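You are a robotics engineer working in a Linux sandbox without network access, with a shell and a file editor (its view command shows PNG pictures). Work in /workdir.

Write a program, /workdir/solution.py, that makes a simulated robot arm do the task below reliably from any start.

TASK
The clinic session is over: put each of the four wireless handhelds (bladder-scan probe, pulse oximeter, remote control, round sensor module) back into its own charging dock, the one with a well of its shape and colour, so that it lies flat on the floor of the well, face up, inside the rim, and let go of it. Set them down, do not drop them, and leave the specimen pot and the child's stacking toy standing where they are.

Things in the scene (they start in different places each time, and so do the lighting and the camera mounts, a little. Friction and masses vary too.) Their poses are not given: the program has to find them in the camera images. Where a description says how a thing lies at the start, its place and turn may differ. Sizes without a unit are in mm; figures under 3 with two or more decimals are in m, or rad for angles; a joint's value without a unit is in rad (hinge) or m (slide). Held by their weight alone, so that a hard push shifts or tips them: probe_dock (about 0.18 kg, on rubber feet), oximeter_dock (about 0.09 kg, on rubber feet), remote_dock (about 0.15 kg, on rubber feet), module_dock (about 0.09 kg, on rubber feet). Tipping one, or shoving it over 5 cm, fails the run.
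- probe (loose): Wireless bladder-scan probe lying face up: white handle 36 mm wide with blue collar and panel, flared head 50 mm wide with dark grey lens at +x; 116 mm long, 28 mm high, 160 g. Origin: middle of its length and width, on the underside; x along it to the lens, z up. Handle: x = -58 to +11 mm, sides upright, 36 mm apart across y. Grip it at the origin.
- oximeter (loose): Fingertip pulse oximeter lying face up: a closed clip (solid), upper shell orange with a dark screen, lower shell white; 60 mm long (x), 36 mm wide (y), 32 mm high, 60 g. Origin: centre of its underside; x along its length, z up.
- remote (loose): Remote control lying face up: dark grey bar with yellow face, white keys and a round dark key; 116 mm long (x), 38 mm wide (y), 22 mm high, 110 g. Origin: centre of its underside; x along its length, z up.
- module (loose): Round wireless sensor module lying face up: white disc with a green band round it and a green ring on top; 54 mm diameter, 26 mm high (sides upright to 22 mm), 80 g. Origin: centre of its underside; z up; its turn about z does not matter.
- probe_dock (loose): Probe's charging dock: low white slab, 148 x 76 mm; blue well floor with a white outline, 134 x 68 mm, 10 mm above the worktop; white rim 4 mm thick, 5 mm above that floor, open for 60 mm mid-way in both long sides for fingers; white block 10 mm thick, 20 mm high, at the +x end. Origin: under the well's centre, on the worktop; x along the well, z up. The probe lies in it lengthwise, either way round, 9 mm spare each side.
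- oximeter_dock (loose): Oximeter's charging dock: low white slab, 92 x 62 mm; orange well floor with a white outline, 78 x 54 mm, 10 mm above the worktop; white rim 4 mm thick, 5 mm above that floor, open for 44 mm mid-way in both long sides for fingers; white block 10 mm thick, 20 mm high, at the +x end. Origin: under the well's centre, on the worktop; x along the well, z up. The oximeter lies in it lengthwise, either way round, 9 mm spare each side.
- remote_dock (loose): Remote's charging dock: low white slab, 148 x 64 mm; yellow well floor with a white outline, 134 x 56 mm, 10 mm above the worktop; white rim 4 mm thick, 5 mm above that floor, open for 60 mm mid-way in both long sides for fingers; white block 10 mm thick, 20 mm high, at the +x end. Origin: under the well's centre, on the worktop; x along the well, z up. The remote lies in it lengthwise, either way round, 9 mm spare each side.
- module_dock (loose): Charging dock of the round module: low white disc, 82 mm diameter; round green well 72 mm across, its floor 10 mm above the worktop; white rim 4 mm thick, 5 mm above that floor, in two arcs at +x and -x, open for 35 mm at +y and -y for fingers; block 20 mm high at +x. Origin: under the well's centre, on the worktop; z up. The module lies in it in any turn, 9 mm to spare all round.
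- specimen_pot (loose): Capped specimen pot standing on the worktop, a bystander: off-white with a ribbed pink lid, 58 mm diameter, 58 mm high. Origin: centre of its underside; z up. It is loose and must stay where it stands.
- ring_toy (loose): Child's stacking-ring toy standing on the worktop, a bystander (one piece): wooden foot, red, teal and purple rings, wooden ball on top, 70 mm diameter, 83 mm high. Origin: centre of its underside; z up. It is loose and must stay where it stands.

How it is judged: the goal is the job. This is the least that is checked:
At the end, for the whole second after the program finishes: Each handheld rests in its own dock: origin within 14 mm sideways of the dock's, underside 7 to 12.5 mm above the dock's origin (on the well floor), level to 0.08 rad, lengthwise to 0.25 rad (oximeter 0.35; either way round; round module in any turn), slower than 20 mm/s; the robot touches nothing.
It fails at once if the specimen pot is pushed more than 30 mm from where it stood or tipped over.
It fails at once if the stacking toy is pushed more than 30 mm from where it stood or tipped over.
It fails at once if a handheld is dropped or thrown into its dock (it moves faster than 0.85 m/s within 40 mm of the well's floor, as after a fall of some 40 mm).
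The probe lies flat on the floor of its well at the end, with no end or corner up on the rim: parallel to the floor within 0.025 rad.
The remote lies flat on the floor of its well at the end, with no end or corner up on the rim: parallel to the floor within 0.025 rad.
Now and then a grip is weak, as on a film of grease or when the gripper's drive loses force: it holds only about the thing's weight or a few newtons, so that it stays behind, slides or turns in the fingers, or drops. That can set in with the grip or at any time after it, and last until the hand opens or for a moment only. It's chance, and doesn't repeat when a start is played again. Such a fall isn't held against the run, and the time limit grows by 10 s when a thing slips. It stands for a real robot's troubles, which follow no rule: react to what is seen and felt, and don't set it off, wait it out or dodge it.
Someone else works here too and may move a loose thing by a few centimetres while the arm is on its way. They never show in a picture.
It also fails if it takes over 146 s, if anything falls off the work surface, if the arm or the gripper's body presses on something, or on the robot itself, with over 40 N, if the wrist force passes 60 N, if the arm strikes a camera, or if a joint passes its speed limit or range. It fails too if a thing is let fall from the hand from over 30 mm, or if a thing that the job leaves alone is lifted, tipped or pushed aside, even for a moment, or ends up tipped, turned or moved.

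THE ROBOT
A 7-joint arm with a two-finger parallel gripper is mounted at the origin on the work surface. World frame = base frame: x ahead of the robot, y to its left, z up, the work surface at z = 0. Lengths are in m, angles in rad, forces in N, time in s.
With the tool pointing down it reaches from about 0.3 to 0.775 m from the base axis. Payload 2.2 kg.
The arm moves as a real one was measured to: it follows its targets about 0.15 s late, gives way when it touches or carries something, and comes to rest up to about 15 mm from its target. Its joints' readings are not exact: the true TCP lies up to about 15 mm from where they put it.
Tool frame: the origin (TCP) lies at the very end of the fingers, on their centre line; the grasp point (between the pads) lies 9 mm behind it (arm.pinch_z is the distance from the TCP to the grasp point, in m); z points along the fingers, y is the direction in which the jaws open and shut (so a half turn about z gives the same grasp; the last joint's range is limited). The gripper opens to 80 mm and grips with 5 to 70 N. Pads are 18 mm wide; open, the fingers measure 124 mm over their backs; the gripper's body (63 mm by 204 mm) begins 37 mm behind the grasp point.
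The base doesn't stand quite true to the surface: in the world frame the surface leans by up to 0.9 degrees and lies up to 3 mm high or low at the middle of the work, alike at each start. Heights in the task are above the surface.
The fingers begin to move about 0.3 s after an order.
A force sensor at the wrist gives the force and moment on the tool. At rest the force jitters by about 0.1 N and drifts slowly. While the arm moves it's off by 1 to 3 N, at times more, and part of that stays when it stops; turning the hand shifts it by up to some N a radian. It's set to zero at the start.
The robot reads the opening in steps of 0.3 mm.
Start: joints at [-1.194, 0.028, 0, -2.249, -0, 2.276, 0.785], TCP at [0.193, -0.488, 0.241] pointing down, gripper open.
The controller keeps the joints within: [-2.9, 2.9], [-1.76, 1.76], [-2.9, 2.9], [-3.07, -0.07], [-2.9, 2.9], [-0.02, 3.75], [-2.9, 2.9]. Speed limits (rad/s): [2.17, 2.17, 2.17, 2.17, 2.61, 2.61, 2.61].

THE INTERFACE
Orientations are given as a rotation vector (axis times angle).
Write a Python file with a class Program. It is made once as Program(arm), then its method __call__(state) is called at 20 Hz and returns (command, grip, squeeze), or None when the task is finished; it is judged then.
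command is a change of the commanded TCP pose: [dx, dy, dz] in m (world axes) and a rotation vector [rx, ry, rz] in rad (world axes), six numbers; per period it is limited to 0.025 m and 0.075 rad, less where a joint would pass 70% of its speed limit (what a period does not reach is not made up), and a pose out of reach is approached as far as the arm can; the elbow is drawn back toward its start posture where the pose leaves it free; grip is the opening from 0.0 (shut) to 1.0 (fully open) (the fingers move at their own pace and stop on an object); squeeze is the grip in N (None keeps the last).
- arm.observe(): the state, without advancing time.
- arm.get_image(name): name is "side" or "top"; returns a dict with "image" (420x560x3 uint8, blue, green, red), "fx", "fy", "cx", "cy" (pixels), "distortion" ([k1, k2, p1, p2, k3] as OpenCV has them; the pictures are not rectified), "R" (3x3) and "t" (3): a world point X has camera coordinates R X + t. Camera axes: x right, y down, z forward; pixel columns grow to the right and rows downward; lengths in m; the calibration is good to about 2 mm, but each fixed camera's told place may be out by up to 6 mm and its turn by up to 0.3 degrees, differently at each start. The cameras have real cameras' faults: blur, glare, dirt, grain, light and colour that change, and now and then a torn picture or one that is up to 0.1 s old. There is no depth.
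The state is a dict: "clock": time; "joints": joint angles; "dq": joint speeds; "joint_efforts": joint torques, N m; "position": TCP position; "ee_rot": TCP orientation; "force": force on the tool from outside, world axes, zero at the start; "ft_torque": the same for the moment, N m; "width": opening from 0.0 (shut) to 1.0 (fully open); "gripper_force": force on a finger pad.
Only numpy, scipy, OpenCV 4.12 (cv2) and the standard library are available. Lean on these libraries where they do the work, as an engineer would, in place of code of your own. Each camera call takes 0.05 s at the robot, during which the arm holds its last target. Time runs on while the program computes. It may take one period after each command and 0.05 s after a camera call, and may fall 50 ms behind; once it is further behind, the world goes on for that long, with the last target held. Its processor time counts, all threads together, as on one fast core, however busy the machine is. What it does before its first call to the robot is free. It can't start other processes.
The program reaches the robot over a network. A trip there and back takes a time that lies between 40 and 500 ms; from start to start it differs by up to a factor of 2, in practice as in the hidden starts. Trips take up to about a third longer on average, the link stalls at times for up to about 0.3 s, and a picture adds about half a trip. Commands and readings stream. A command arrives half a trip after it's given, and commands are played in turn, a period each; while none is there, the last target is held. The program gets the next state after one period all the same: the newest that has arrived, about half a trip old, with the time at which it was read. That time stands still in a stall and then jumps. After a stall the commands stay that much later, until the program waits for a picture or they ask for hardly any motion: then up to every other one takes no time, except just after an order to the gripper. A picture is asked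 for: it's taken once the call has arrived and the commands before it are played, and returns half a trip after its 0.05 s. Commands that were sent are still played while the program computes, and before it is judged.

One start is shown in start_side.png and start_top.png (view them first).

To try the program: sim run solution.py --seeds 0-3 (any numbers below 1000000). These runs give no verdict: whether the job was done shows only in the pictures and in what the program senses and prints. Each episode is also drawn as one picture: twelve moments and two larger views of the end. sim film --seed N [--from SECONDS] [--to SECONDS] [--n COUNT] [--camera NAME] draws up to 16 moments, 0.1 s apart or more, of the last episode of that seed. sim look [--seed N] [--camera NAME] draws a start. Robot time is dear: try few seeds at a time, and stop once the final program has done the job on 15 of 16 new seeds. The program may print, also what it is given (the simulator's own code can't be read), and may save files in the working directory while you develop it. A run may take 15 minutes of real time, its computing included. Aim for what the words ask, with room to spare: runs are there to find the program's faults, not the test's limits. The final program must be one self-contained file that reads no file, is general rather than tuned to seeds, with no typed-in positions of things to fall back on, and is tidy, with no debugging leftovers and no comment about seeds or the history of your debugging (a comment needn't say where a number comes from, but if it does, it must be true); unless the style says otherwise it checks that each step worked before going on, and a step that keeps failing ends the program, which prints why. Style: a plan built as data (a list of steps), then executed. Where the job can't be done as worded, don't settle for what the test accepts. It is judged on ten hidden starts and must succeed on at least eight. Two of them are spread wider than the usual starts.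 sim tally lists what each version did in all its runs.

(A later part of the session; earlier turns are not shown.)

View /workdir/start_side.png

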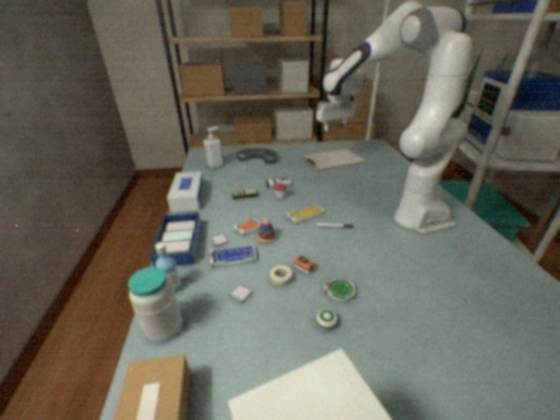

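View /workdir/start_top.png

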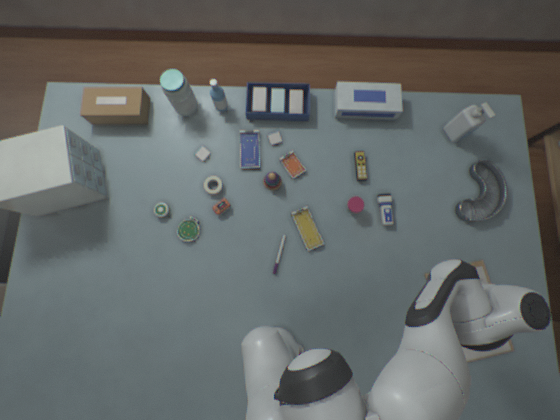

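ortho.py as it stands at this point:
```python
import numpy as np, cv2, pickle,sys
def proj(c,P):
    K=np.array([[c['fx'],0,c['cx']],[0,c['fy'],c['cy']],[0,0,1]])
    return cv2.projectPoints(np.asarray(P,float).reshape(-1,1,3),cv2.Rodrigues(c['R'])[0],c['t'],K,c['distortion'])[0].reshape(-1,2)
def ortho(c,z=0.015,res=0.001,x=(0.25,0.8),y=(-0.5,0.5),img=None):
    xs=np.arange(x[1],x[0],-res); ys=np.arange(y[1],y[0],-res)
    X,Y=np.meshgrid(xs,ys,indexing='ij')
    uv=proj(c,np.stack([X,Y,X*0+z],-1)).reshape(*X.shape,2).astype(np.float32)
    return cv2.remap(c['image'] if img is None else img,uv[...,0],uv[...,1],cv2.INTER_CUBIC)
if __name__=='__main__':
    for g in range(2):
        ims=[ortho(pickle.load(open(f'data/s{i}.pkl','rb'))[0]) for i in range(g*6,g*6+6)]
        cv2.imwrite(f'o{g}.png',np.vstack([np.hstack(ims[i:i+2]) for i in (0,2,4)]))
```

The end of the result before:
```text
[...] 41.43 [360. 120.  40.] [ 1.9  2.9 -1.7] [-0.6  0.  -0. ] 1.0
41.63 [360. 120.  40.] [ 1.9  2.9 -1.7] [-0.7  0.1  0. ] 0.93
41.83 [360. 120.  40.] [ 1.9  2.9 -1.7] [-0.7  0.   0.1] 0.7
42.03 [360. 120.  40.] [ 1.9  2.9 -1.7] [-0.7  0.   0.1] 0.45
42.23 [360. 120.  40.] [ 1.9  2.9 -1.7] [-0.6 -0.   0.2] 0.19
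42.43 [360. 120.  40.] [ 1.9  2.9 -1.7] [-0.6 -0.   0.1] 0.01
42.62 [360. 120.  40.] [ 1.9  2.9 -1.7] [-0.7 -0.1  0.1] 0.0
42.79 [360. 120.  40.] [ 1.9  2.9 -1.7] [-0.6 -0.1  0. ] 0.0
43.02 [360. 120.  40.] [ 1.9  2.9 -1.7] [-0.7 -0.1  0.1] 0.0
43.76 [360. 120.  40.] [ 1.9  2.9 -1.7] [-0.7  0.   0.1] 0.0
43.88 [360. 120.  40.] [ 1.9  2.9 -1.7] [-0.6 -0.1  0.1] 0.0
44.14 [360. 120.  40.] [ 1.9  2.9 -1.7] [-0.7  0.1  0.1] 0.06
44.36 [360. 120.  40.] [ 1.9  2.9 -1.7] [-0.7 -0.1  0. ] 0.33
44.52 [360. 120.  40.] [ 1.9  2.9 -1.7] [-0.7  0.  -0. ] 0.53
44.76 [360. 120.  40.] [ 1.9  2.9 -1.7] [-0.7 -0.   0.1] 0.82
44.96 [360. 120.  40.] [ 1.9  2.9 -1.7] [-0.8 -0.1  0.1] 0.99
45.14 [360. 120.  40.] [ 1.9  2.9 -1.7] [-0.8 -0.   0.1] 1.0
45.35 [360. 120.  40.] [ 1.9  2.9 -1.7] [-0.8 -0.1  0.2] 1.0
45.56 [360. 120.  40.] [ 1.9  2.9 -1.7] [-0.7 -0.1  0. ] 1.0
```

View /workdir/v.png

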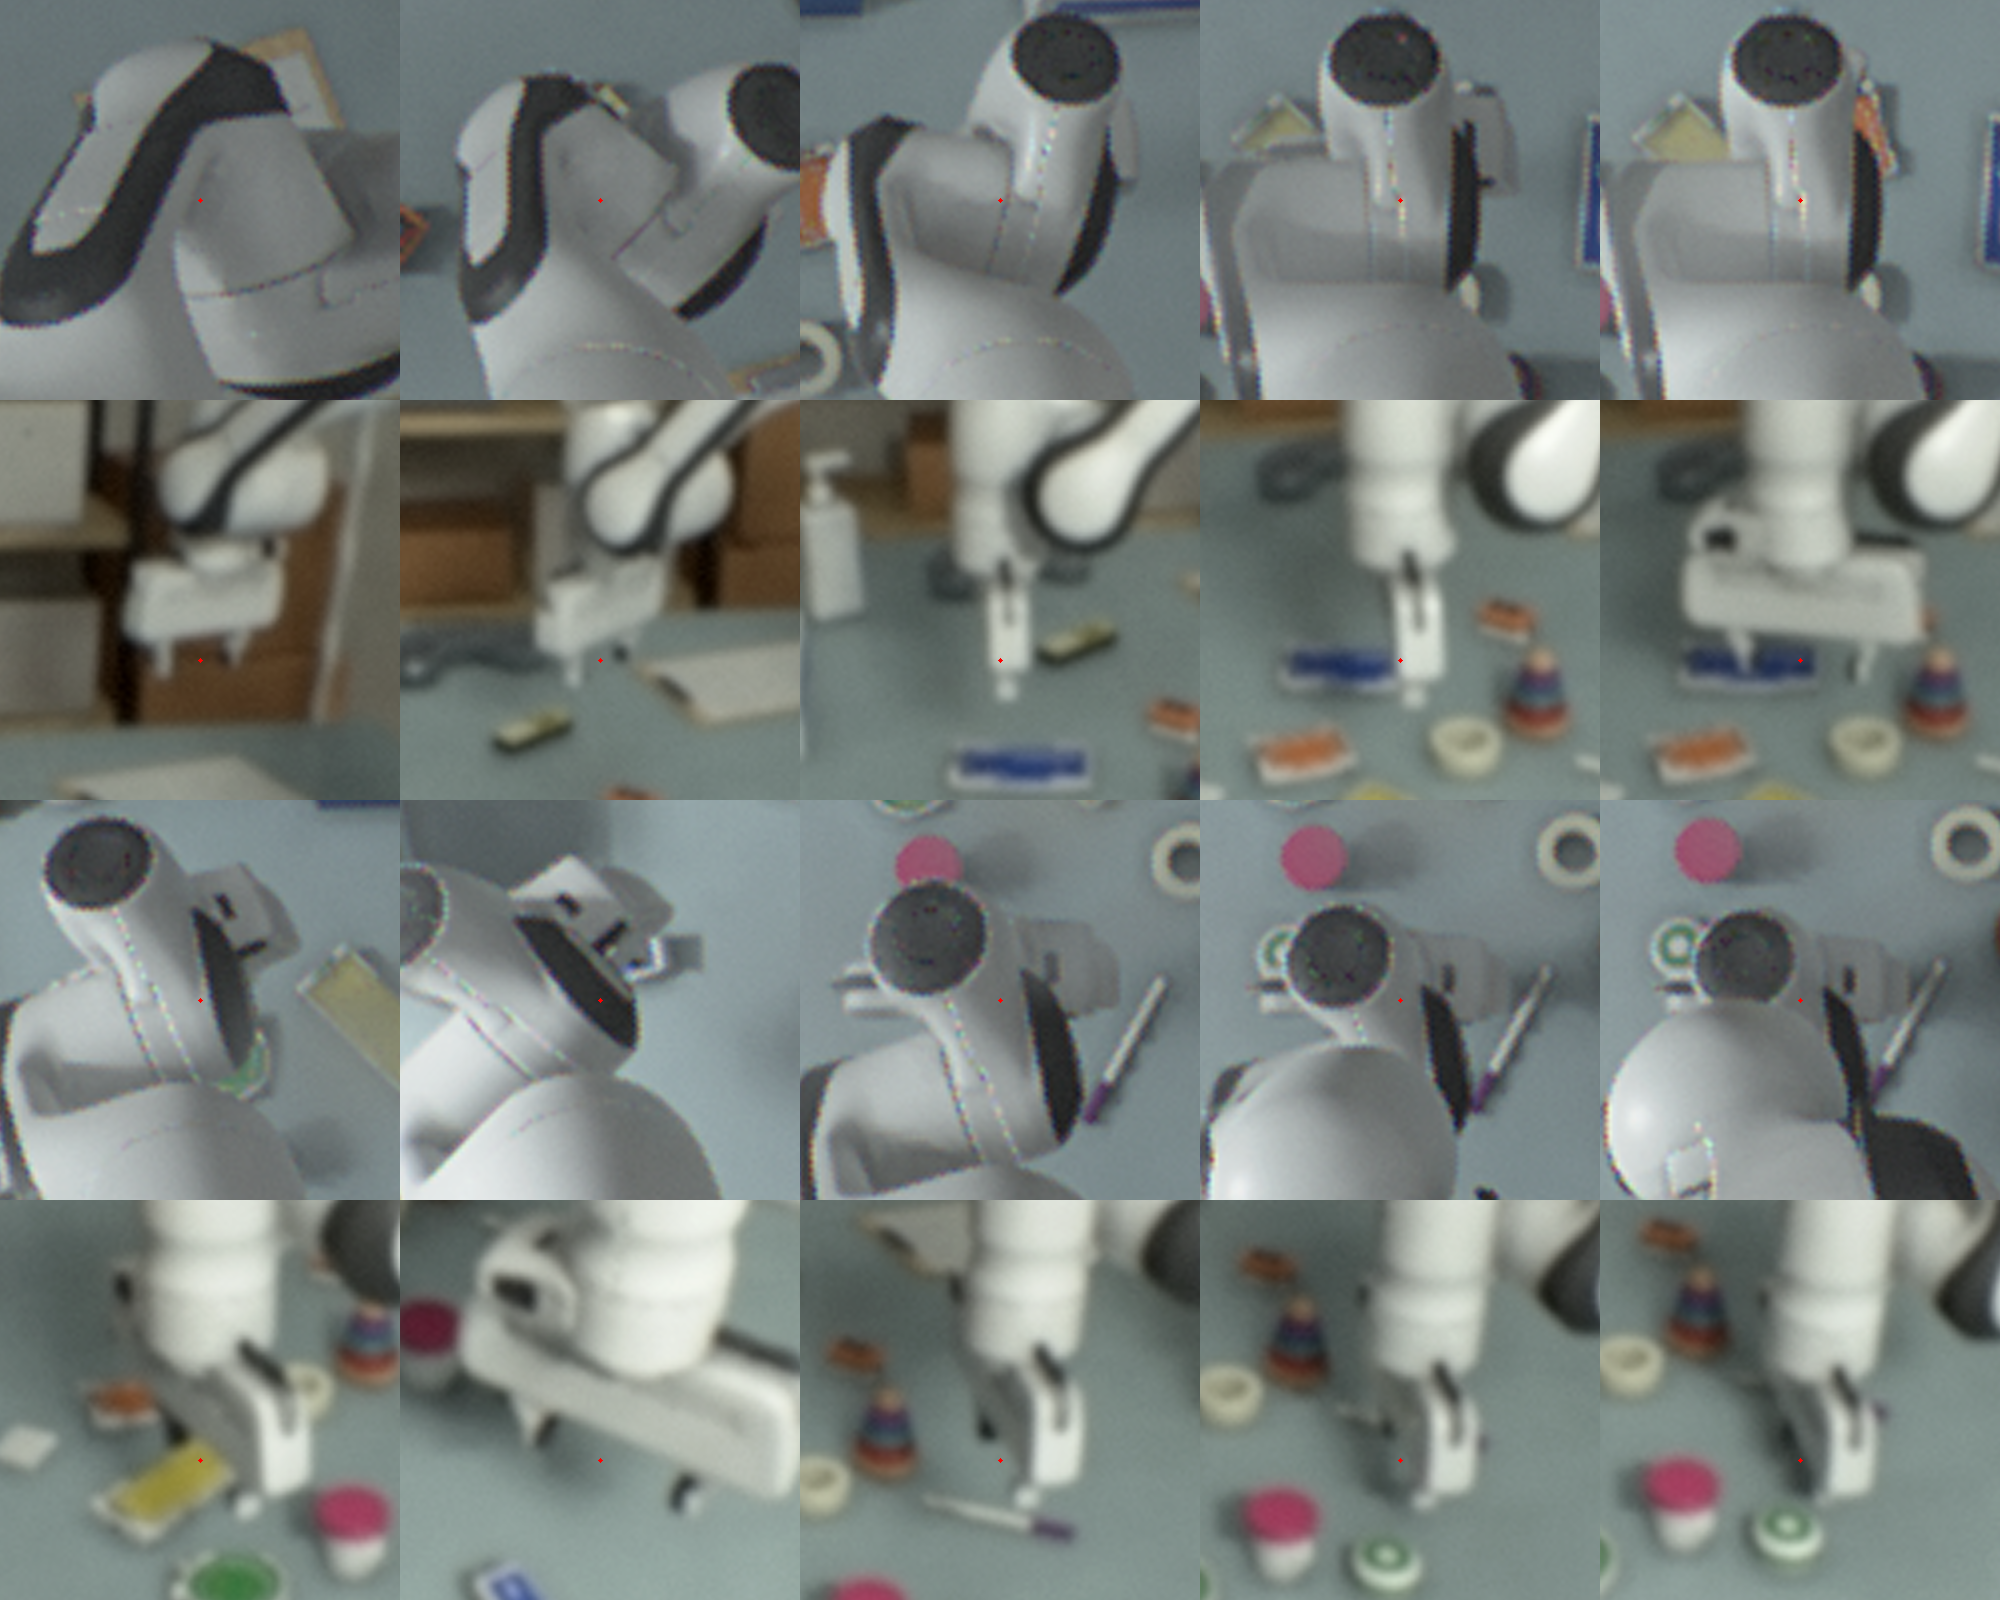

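```bash
cd /workdir; cat > fk.py <<'E'
import numpy as np,pickle,cv2
from scipy.spatial.transform import Rotation as Rot
from ortho import proj
DH=[(0,.333,0),(0,0,-1),(0,.316,1),(.0825,0,1),(-.0825,.384,-1),(0,0,1),(.088,0,1)]
def frames(q):
    T=np.eye(4);o=[]
    for (a,d,al),t in zip(DH,q):
        ca,sa=(1,0) if al==0 else (0,al); c,s=np.cos(t),np.sin(t)
        T=T@np.array([[c,-s,0,a],[s*ca,c*ca,-sa,-d*sa],[s*sa,c*sa,ca,d*ca],[0,0,0,1]]);o.append(T)
    return o
if __name__=='__main__':
  log,pics=pickle.load(open('data/t1.pkl','rb'))
  for l in log[::100]:
    T=frames(l['joints'])[-1]
    print((np.linalg.inv(T)@np.r_[l['position'],1]).round(4),(Rot.from_matrix(T[:3,:3]).inv()*Rot.from_rotvec(l['ee_rot'])).as_rotvec().round(4),l['joints'].round(2))
  t=[]
  for im in pics[:20:2]:
    F=frames(im['st']['joints']); P=[(F[6]@[0,0,-h,1])[:3] for h in (.07,.05,.09)]
    uv=proj(im,P); M=np.array([[6,0,200-6*uv[0,0]],[0,6,200-6*uv[0,1]]])
    c=cv2.warpAffine(im['image'],M,(400,400),flags=cv2.INTER_CUBIC)
    for p in uv: cv2.circle(c,tuple(int(v) for v in M@np.r_[p,1]),2,(0,0,255),-1)
    t.append(c)
  cv2.imwrite('v.png',np.vstack([np.hstack(t[:5]),np.hstack(t[5:])]))
E
python3 fk.py
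python3 - <<'E'
import pickle,cv2,numpy as np
ims=[cv2.resize(pickle.load(open(f'/workdir/data/s{i}.pkl','rb'))[1]['image'][130:400,130:460],None,fx=2,fy=2,interpolation=cv2.INTER_CUBIC) for i in range(9)]
cv2.imwrite('/workdir/v2.png',np.vstack([np.hstack(ims[i:i+3]) for i in (0,3,6)]))
E
```

View /workdir/v.png

View /workdir/v2.png

```text
[-0.     -0.      0.2192  1.    ] [ 0.     -0.     -0.7854] [-1.19  0.03  0.   -2.25 -0.    2.28  0.79]
[-0.     -0.      0.2192  1.    ] [ 0.      0.     -0.7854] [-0.5   0.49  0.18 -1.92 -0.14  2.42  0.56]
[ 0.     -0.      0.2192  1.    ] [ 0.      0.     -0.7854] [-0.17  0.31  0.17 -2.2  -0.07  2.49 -0.35]
[-0.     -0.      0.2192  1.    ] [ 0.     -0.     -0.7854] [ 0.66  0.42  0.13 -2.03 -0.07  2.43  0.81]
[-0.     -0.      0.2192  1.    ] [ 0.     -0.     -0.7854] [ 0.39  0.23 -0.05 -2.76  0.04  2.97  1.09]
[-0.     -0.      0.2192  1.    ] [ 0.     -0.     -0.7854] [ 0.35  0.22 -0.02 -2.76  0.03  3.    1.09]
[-0.     -0.      0.2192  1.    ] [ 0.     -0.     -0.7854] [ 0.34  0.22 -0.01 -2.76  0.02  2.99  1.09]
[-0.     -0.      0.2192  1.    ] [ 0.     -0.     -0.7854] [ 0.33  0.22  0.   -2.76  0.02  2.99  1.1 ]
```

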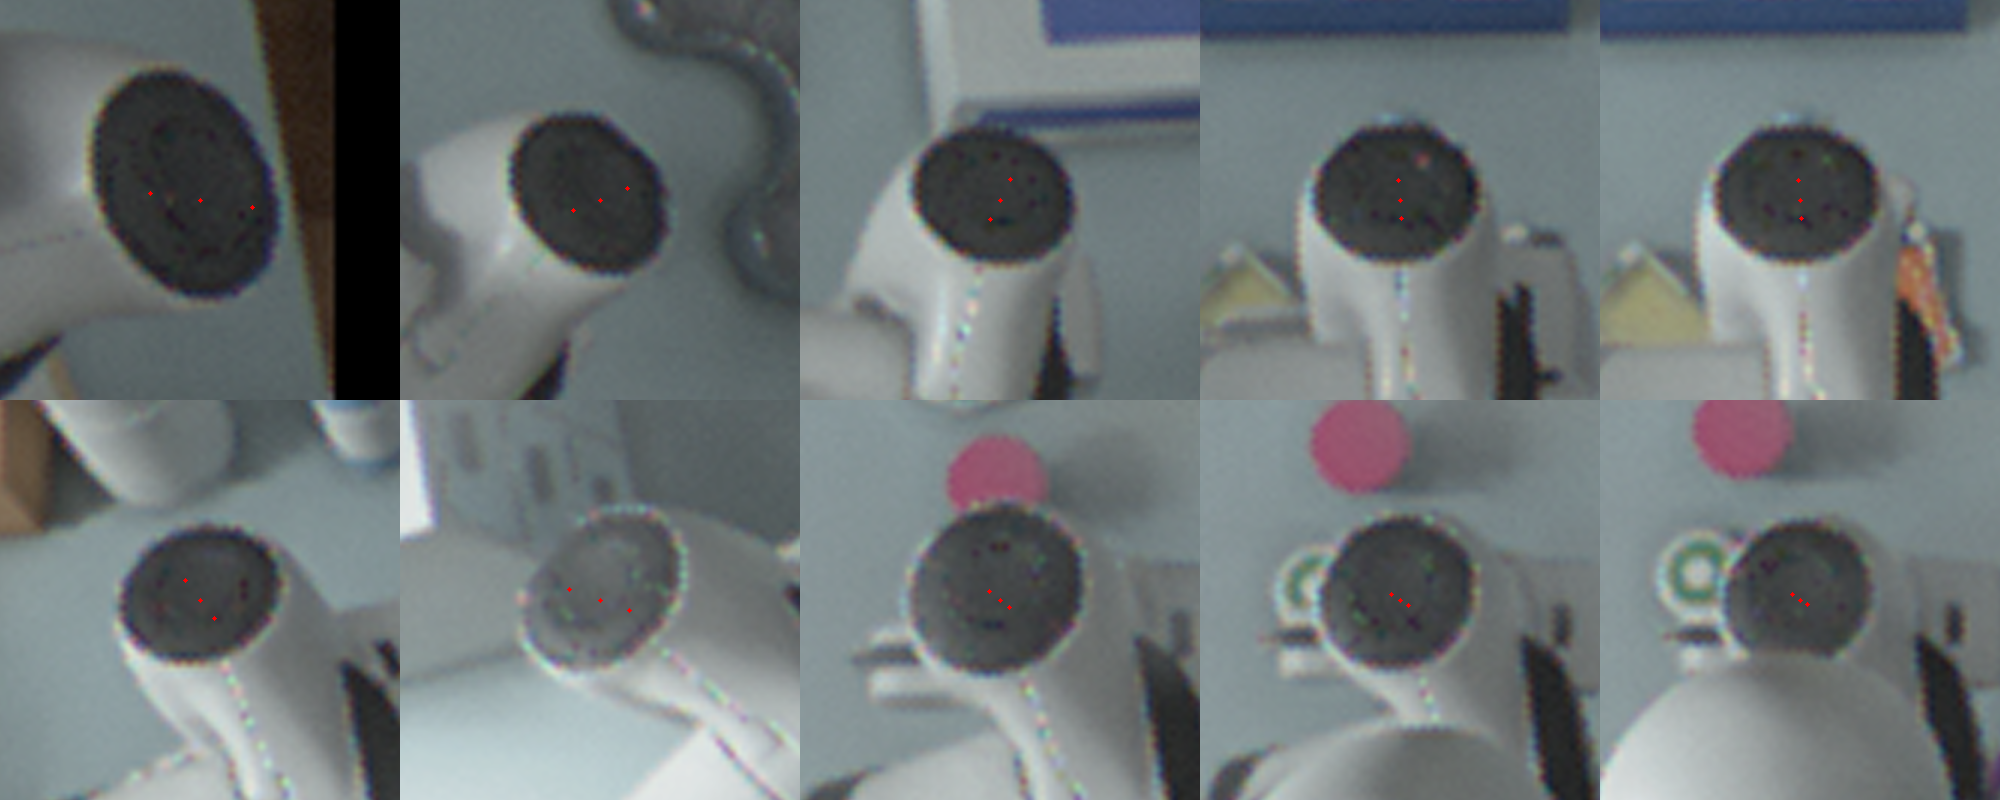

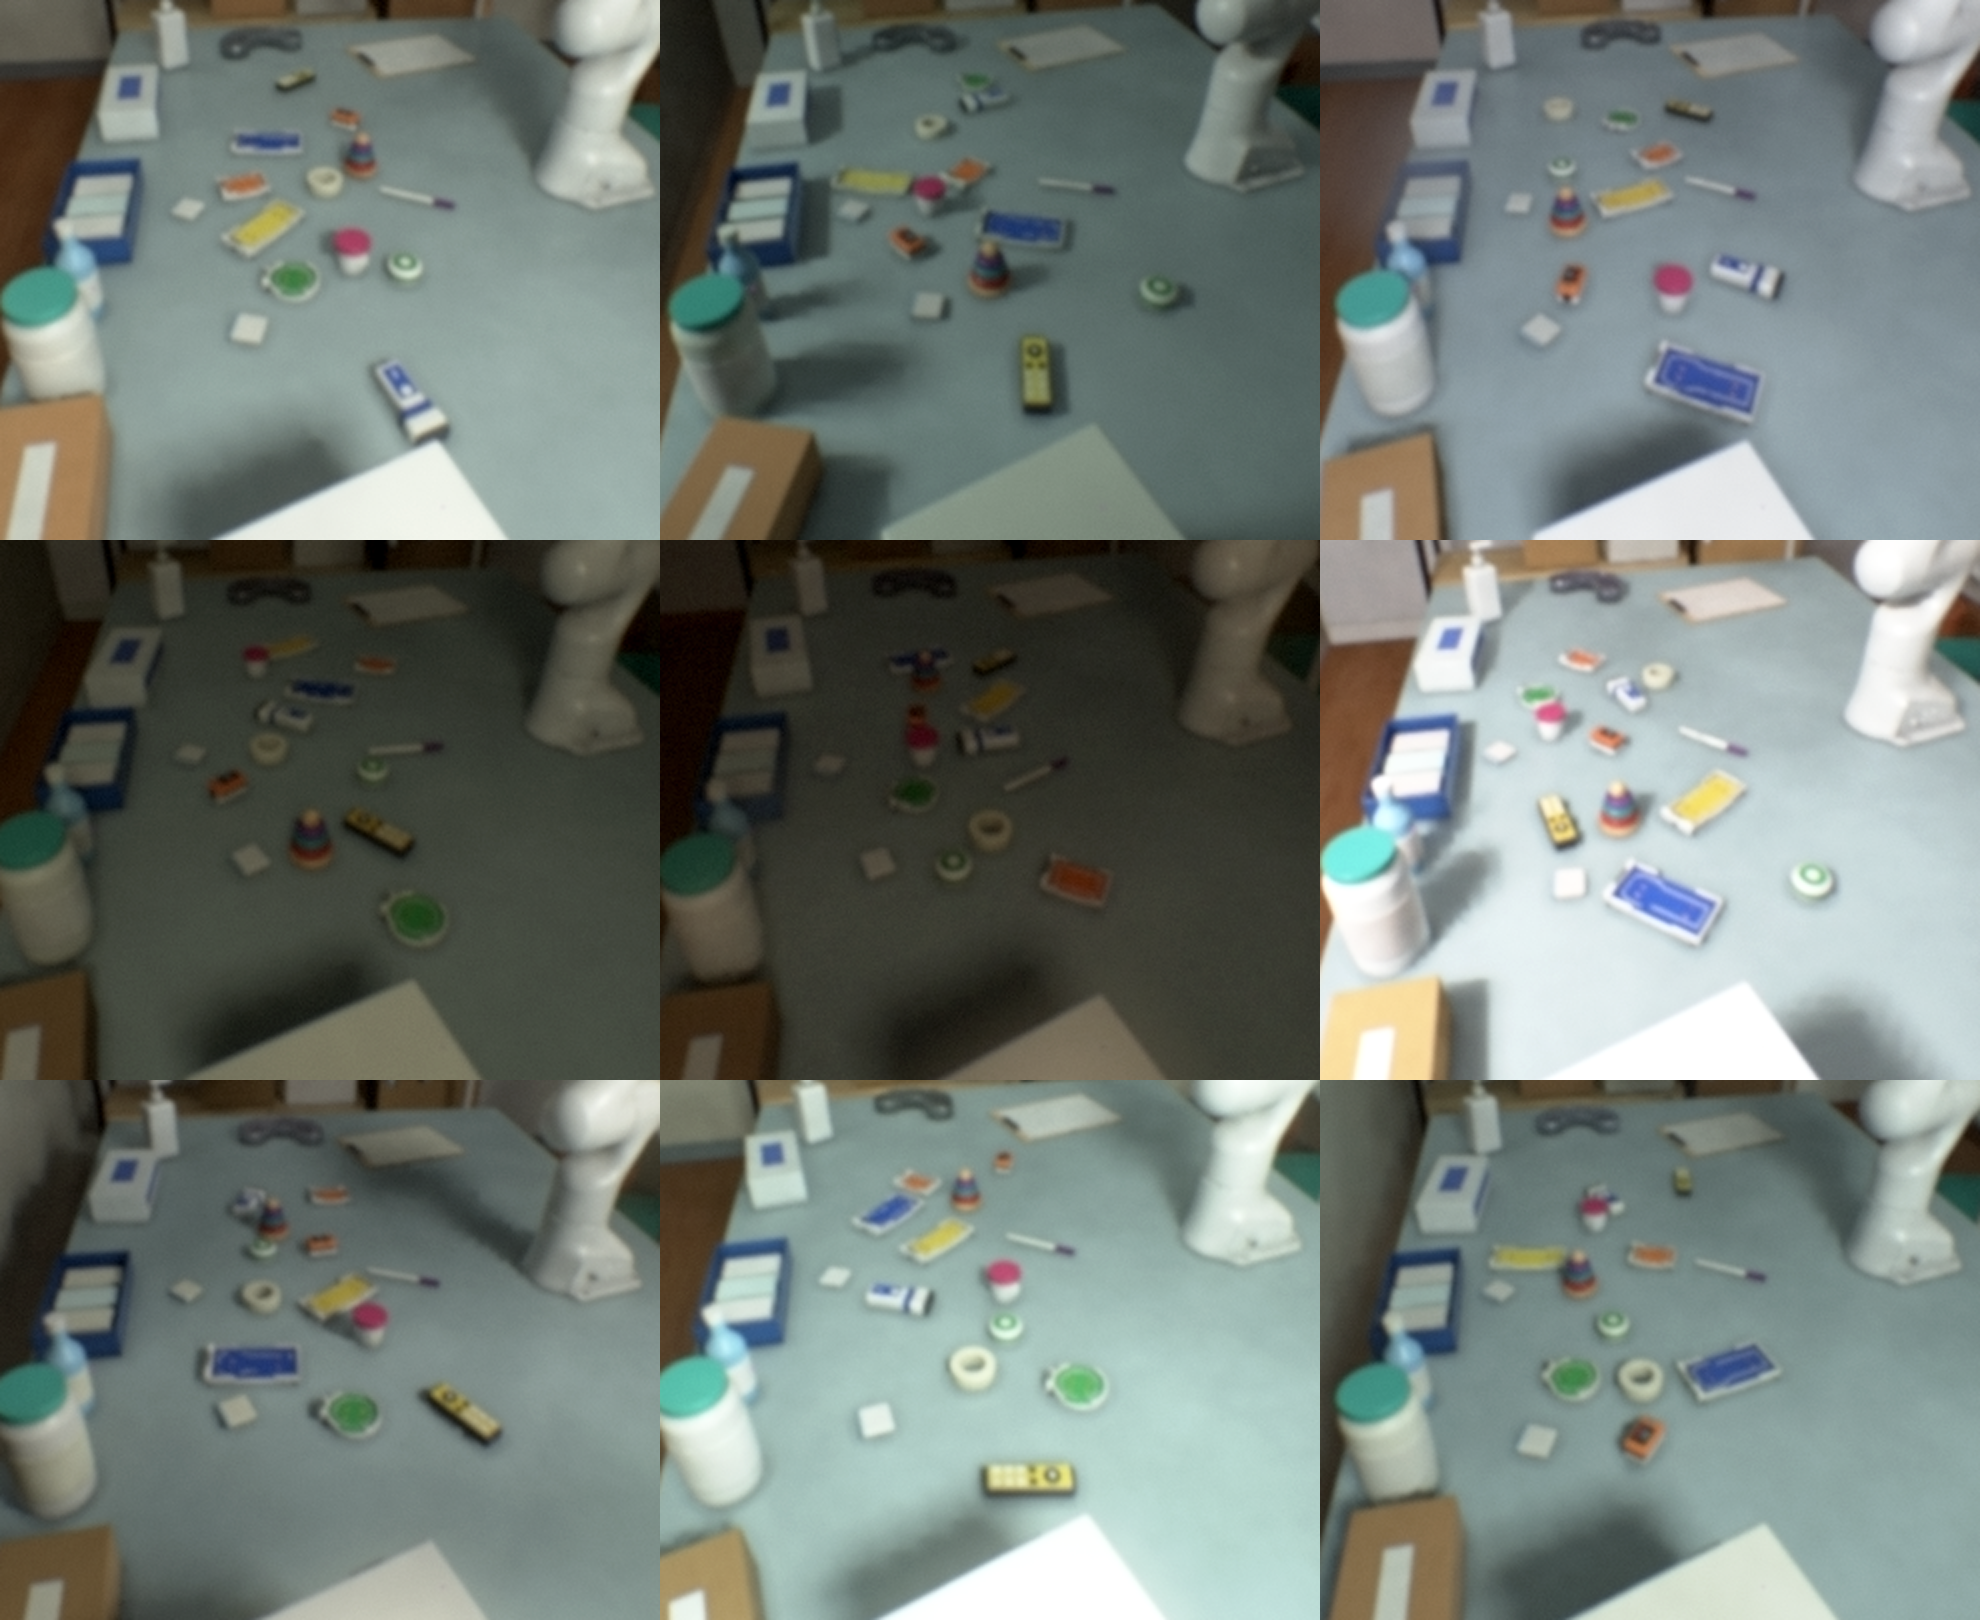

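```bash
cd /workdir; cat > boot.py <<'E'
import numpy as np,cv2,pickle,time
from ortho import proj
from scipy.optimize import least_squares
# bootstrap: average aligned crops of each thing to learn its look
def box(x0,x1,y0,y1=None):
    if y1 is None: y0,y1=-y0,y0
    return np.array([[x0,y0],[x1,y0],[x1,y1],[x0,y1]],float)
def disc(r,x=0,y=0): a=np.linspace(0,2*np.pi,24,endpoint=False); return np.c_[x+r*np.cos(a),y+r*np.sin(a)]
W=(1.3,1.3,1.45);B=(1.1,.5,.4);O=(.4,.75,1.6);Y=(.5,1.3,1.6);G=(.55,1.1,.55);D=(.35,.35,.4);P=(.75,.45,1.5)
def dock(l,w,c): return [(box(-l-4,l+10,w+4),W),(box(-l,l,w),c)]
M={'probe':(28,[(box(-58,11,18),W),(box(11,22,20),B),(box(22,50,25),W),(box(50,58,22),D),(box(-48,2,11),B),(disc(6,-8),W)]),
'oximeter':(32,[(box(-30,30,18),O),(box(-10,18,11),D)]),
'remote':(22,[(box(-58,58,19),D),(box(-54,54,16),Y),(disc(11,30),D),(box(-48,-5,11),(1.1,1.35,1.5))]),
'module':(26,[(disc(27),W),(disc(19),G),(disc(9),W)]),
'probe_dock':(12,dock(67,34,B)),'oximeter_dock':(12,dock(39,27,O)),'remote_dock':(12,dock(67,28,Y)),
'module_dock':(12,[(box(30,48,14),W),(disc(41),W),(disc(36),G)]),'pot':(58,[(disc(29),P)])}
A=np.array([[0,-1,1],[-1,.5,.5],[.17,.17,.17]],np.float32)
def tmpl(parts,yaw,res,n):
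    im=np.full((n*4,n*4,3),100,np.uint8); c,s=np.cos(yaw),np.sin(yaw)
    for p,col in parts:
        q=(p@np.array([[c,s],[-s,c]]))/res*4+n*2-.5
        cv2.fillConvexPoly(im,np.int32(q*16),[v*100 for v in col],8,4)
    return cv2.GaussianBlur(cv2.resize(im,(n,n),interpolation=cv2.INTER_AREA).astype(np.float32)/100,(0,0),2.5/res)
def samp(c,img,X,Y,z):
    uv=proj(c,np.stack([X,Y,X*0+z],-1)).reshape(*X.shape,2).astype(np.float32)
    return cv2.remap(img,uv[...,0],uv[...,1],cv2.INTER_CUBIC)
acc={k:[] for k in M}; poses={}
for i in range(12):
    ims=pickle.load(open(f'data/s{i}.pkl','rb')); c=ims[0]; img=np.mean([m['image'] for m in ims[::2]],0).astype(np.float32)
    X,Yy=np.meshgrid(np.arange(.15,.86,.004),np.arange(-.62,.62,.004))
    for k,(h,parts) in M.items():
        o=samp(c,img,X,Yy,h/1e3); wb=np.median(o[60:-60,40:-40].reshape(-1,3),0); f=cv2.transform(o/wb,A)
        n=int(max(np.linalg.norm(p,axis=1).max() for p,_ in parts)/2)+4
        best=max((lambda m:(m[1],m[3],a))(cv2.minMaxLoc(cv2.matchTemplate(f,cv2.transform(tmpl(parts,a,4,n),A),cv2.TM_CCOEFF_NORMED))) for a in np.arange(36)*np.pi/18)
        x=.15+.004*(best[1][0]+(n-1)/2); y=-.62+.004*(best[1][1]+(n-1)/2)
        T=cv2.transform(tmpl(parts,0,2,2*n),A); T-=T.mean((0,1))
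        def crop(p,res,m):
            u,v=np.meshgrid(*[(np.arange(m)-(m-1)/2)*res]*2); cs,sn=np.cos(p[2]),np.sin(p[2])
            return samp(c,img,p[0]+cs*u-sn*v,p[1]+sn*u+cs*v,h/1e3)/wb
        def res(d):
            f=cv2.transform(crop([x+d[0]*.01,y+d[1]*.01,best[2]+d[2]*.2],.002,2*n),A); f-=f.mean((0,1)); return (f/np.linalg.norm(f)-T/np.linalg.norm(T)).ravel()
        d=np.zeros(3)
        for it in range(8):
            r=res(d);J=np.array([(res(d+e*.1)-res(d-e*.1))/.2 for e in np.eye(3)]).T; d-=np.linalg.lstsq(J,r)[0]
        p=[x+d[0]*.01,y+d[1]*.01,best[2]+d[2]*.2]; poses[i,k]=p
        print(i,k,round(best[0],2),np.round(p,3),round(np.hypot(*p[:2]),2))
        cr=crop(p,.001/3,540); acc[k].append(cr/np.median(cr[::9,::9].reshape(-1,3)[:200],0))
t=[]
for k in M:
    a=np.clip(np.median(acc[k],0)*130,0,255).astype(np.uint8)
    for g in range(0,540,30): a[g,::6]=(0,0,255) if g==270 else 0; a[::6,g]=(0,0,255) if g==270 else 0
    t.append(a)
cv2.imwrite('v.png',np.vstack([np.hstack(t[i:i+3]) for i in (0,3,6)])); pickle.dump(poses,open('data/poses.pkl','wb'))
E
python3 boot.py
```

View /workdir/v.png

```text
0 probe 0.62 [0.464 0.467 1.893] 0.66
0 oximeter 0.87 [ 0.402 -0.272  5.579] 0.48
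0 remote 0.83 [ 0.489 -0.495  3.8  ] 0.7
0 module 0.56 [0.404 0.223 2.63 ] 0.46
0 probe_dock 0.82 [ 0.583 -0.205  6.146] 0.62
0 oximeter_dock 0.92 [ 0.643 -0.05   0.217] 0.64
0 remote_dock 0.91 [0.613 0.082 0.675] 0.62
0 module_dock 0.71 [ 0.582  0.221 -0.007] 0.62
0 pot 0.96 [0.483 0.193 6.099] 0.52
1 probe 0.73 [ 0.417 -0.336  0.201] 0.54
1 oximeter 0.82 [0.636 0.146 2.138] 0.65
1 remote 0.79 [0.492 0.44  4.497] 0.66
1 module 0.61 [0.273 0.331 2.624] 0.43
1 probe_dock 0.83 [0.437 0.137 5.914] 0.46
1 oximeter_dock 0.92 [ 0.503 -0.056  0.751] 0.51
1 remote_dock 0.9 [ 0.685 -0.059  5.92 ] 0.69
1 module_dock 0.77 [ 0.412 -0.456  6.104] 0.61
1 pot 0.96 [0.584 0.045 5.94 ] 0.59
2 probe 0.58 [0.37  0.242 2.608] 0.44
2 oximeter 0.82 [0.652 0.229 4.401] 0.69
2 remote 0.81 [ 0.349 -0.319  5.638] 0.47
2 module 0.5 [ 0.657 -0.102  5.77 ] 0.67
2 probe_dock 0.76 [0.481 0.431 5.774] 0.65
2 oximeter_dock 0.9 [ 0.453 -0.141  0.469] 0.47
2 remote_dock 0.91 [0.525 0.001 0.32 ] 0.53
2 module_dock 0.7 [ 0.509 -0.304  0.874] 0.59
2 pot 0.94 [0.5   0.276 5.904] 0.57
3 probe 0.57 [ 0.543 -0.093  5.638] 0.55
3 oximeter 0.82 [0.659 0.117 3.76 ] 0.67
3 remote 0.78 [0.431 0.255 5.443] 0.5
3 module 0.68 [0.409 0.105 5.933] 0.42
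3 probe_dock 0.77 [ 0.449 -0.195  5.944] 0.49
3 oximeter_dock 0.92 [ 0.307 -0.297  5.974] 0.43
3 remote_dock 0.88 [ 0.5   -0.414  0.46 ] 0.65
3 module_dock 0.75 [0.417 0.417 1.577] 0.59
3 pot 0.97 [ 0.584 -0.299  5.912] 0.66
4 probe 0.61 [0.458 0.005 0.036] 0.46
4 oximeter 0.85 [ 0.577 -0.087  1.415] 0.58
4 remote 0.82 [ 0.377 -0.281  0.558] 0.47
4 module 0.55 [0.574 0.301 5.776] 0.65
4 probe_dock 0.75 [ 0.543 -0.337  0.168] 0.64
4 oximeter_dock 0.91 [0.403 0.356 5.717] 0.54
4 remote_dock 0.93 [ 0.413 -0.133  0.713] 0.43
4 module_dock 0.73 [0.611 0.124 2.495] 0.62
4 pot 0.97 [0.58  0.027 6.076] 0.58
5 probe 0.62 [ 0.486 -0.172  5.059] 0.52
5 oximeter 0.83 [ 0.548 -0.009  2.332] 0.55
5 remote 0.75 [0.656 0.191 1.774] 0.68
5 module 0.67 [0.31  0.384 5.763] 0.49
5 probe_dock 0.83 [0.519 0.376 5.573] 0.64
5 oximeter_dock 0.94 [ 0.559 -0.35   5.579] 0.66
5 remote_dock 0.92 [0.409 0.182 0.635] 0.45
5 module_dock 0.78 [ 0.667 -0.208  6.104] 0.7
5 pot 0.96 [ 0.647 -0.068  6.142] 0.65
6 probe 0.62 [ 0.589 -0.343  4.221] 0.68
6 oximeter 0.83 [ 0.453 -0.133  0.086] 0.47
6 remote 0.82 [0.324 0.338 5.237] 0.47
6 module 0.56 [ 0.576 -0.133  5.756] 0.59
6 probe_dock 0.8 [0.616 0.191 6.14 ] 0.64
6 oximeter_dock 0.93 [ 0.394 -0.366 -0.004] 0.54
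6 remote_dock 0.91 [0.449 0.031 0.558] 0.45
6 module_dock 0.74 [0.482 0.313 6.1  ] 0.57
6 pot 0.94 [0.421 0.148 5.94 ] 0.45
7 probe 0.68 [0.631 0.078 2.764] 0.64
7 oximeter 0.85 [ 0.347 -0.384  1.218] 0.52
7 remote 0.72 [0.501 0.467 2.97 ] 0.68
7 module 0.68 [0.47  0.187 5.765] 0.51
7 probe_dock 0.81 [ 0.632 -0.224  0.814] 0.67
7 oximeter_dock 0.91 [ 0.558 -0.338  5.577] 0.65
7 remote_dock 0.93 [ 0.542 -0.1    0.675] 0.55
7 module_dock 0.73 [0.389 0.324 2.28 ] 0.51
7 pot 0.96 [0.449 0.089 5.941] 0.46
8 probe 0.54 [ 0.519 -0.312  5.063] 0.61
8 oximeter 0.81 [0.56  0.376 0.885] 0.67
8 remote 0.83 [ 0.321 -0.37   1.379] 0.49
8 module 0.62 [0.568 0.13  5.773] 0.58
8 probe_dock 0.77 [0.4   0.259 0.207] 0.48
8 oximeter_dock 0.93 [ 0.455 -0.073  2.797] 0.46
8 remote_dock 0.93 [ 0.701 -0.109  6.107] 0.71
8 module_dock 0.81 [0.646 0.236 0.005] 0.69
8 pot 0.95 [ 0.554 -0.216  5.923] 0.59
9 probe 0.55 [ 0.578 -0.079  2.771] 0.58
9 oximeter 0.81 [ 0.439 -0.099  0.173] 0.45
9 remote 0.77 [ 0.449 -0.01   3.272] 0.45
9 module 0.61 [ 0.394 -0.323  2.62 ] 0.51
9 probe_dock 0.77 [0.651 0.17  0.368] 0.67
9 oximeter_dock 0.9 [0.576 0.295 0.762] 0.65
9 remote_dock 0.9 [0.303 0.312 0.074] 0.43
9 module_dock 0.8 [ 0.545 -0.383  0.173] 0.67
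9 pot 0.96 [ 0.537 -0.221  5.24 ] 0.58
10 probe 0.66 [ 0.496 -0.5    0.517] 0.7
10 oximeter 0.85 [ 0.371 -0.372  5.616] 0.53
10 remote 0.82 [0.35  0.255 4.405] 0.43
10 module 0.57 [ 0.71  -0.08   5.937] 0.71
10 probe_dock 0.82 [0.539 0.097 0.652] 0.55
10 oximeter_dock 0.93 [0.671 0.022 0.739] 0.67
10 remote_dock 0.92 [ 0.527 -0.218  0.166] 0.57
10 module_dock 0.67 [0.479 0.396 5.93 ] 0.62
10 pot 0.96 [ 0.556 -0.024  6.1  ] 0.56
11 probe 0.58 [0.402 0.183 0.843] 0.44
11 oximeter 0.85 [ 0.428 -0.187  4.289] 0.47
11 remote 0.84 [ 0.44  -0.38   4.565] 0.58
11 module 0.65 [ 0.68  -0.112  5.745] 0.69
11 probe_dock 0.88 [0.686 0.065 0.099] 0.69
11 oximeter_dock 0.93 [0.511 0.012 0.028] 0.51
11 remote_dock 0.9 [0.575 0.314 0.49 ] 0.65
11 module_dock 0.77 [0.347 0.376 1.564] 0.51
11 pot 0.96 [ 0.565 -0.104  5.738] 0.57
```

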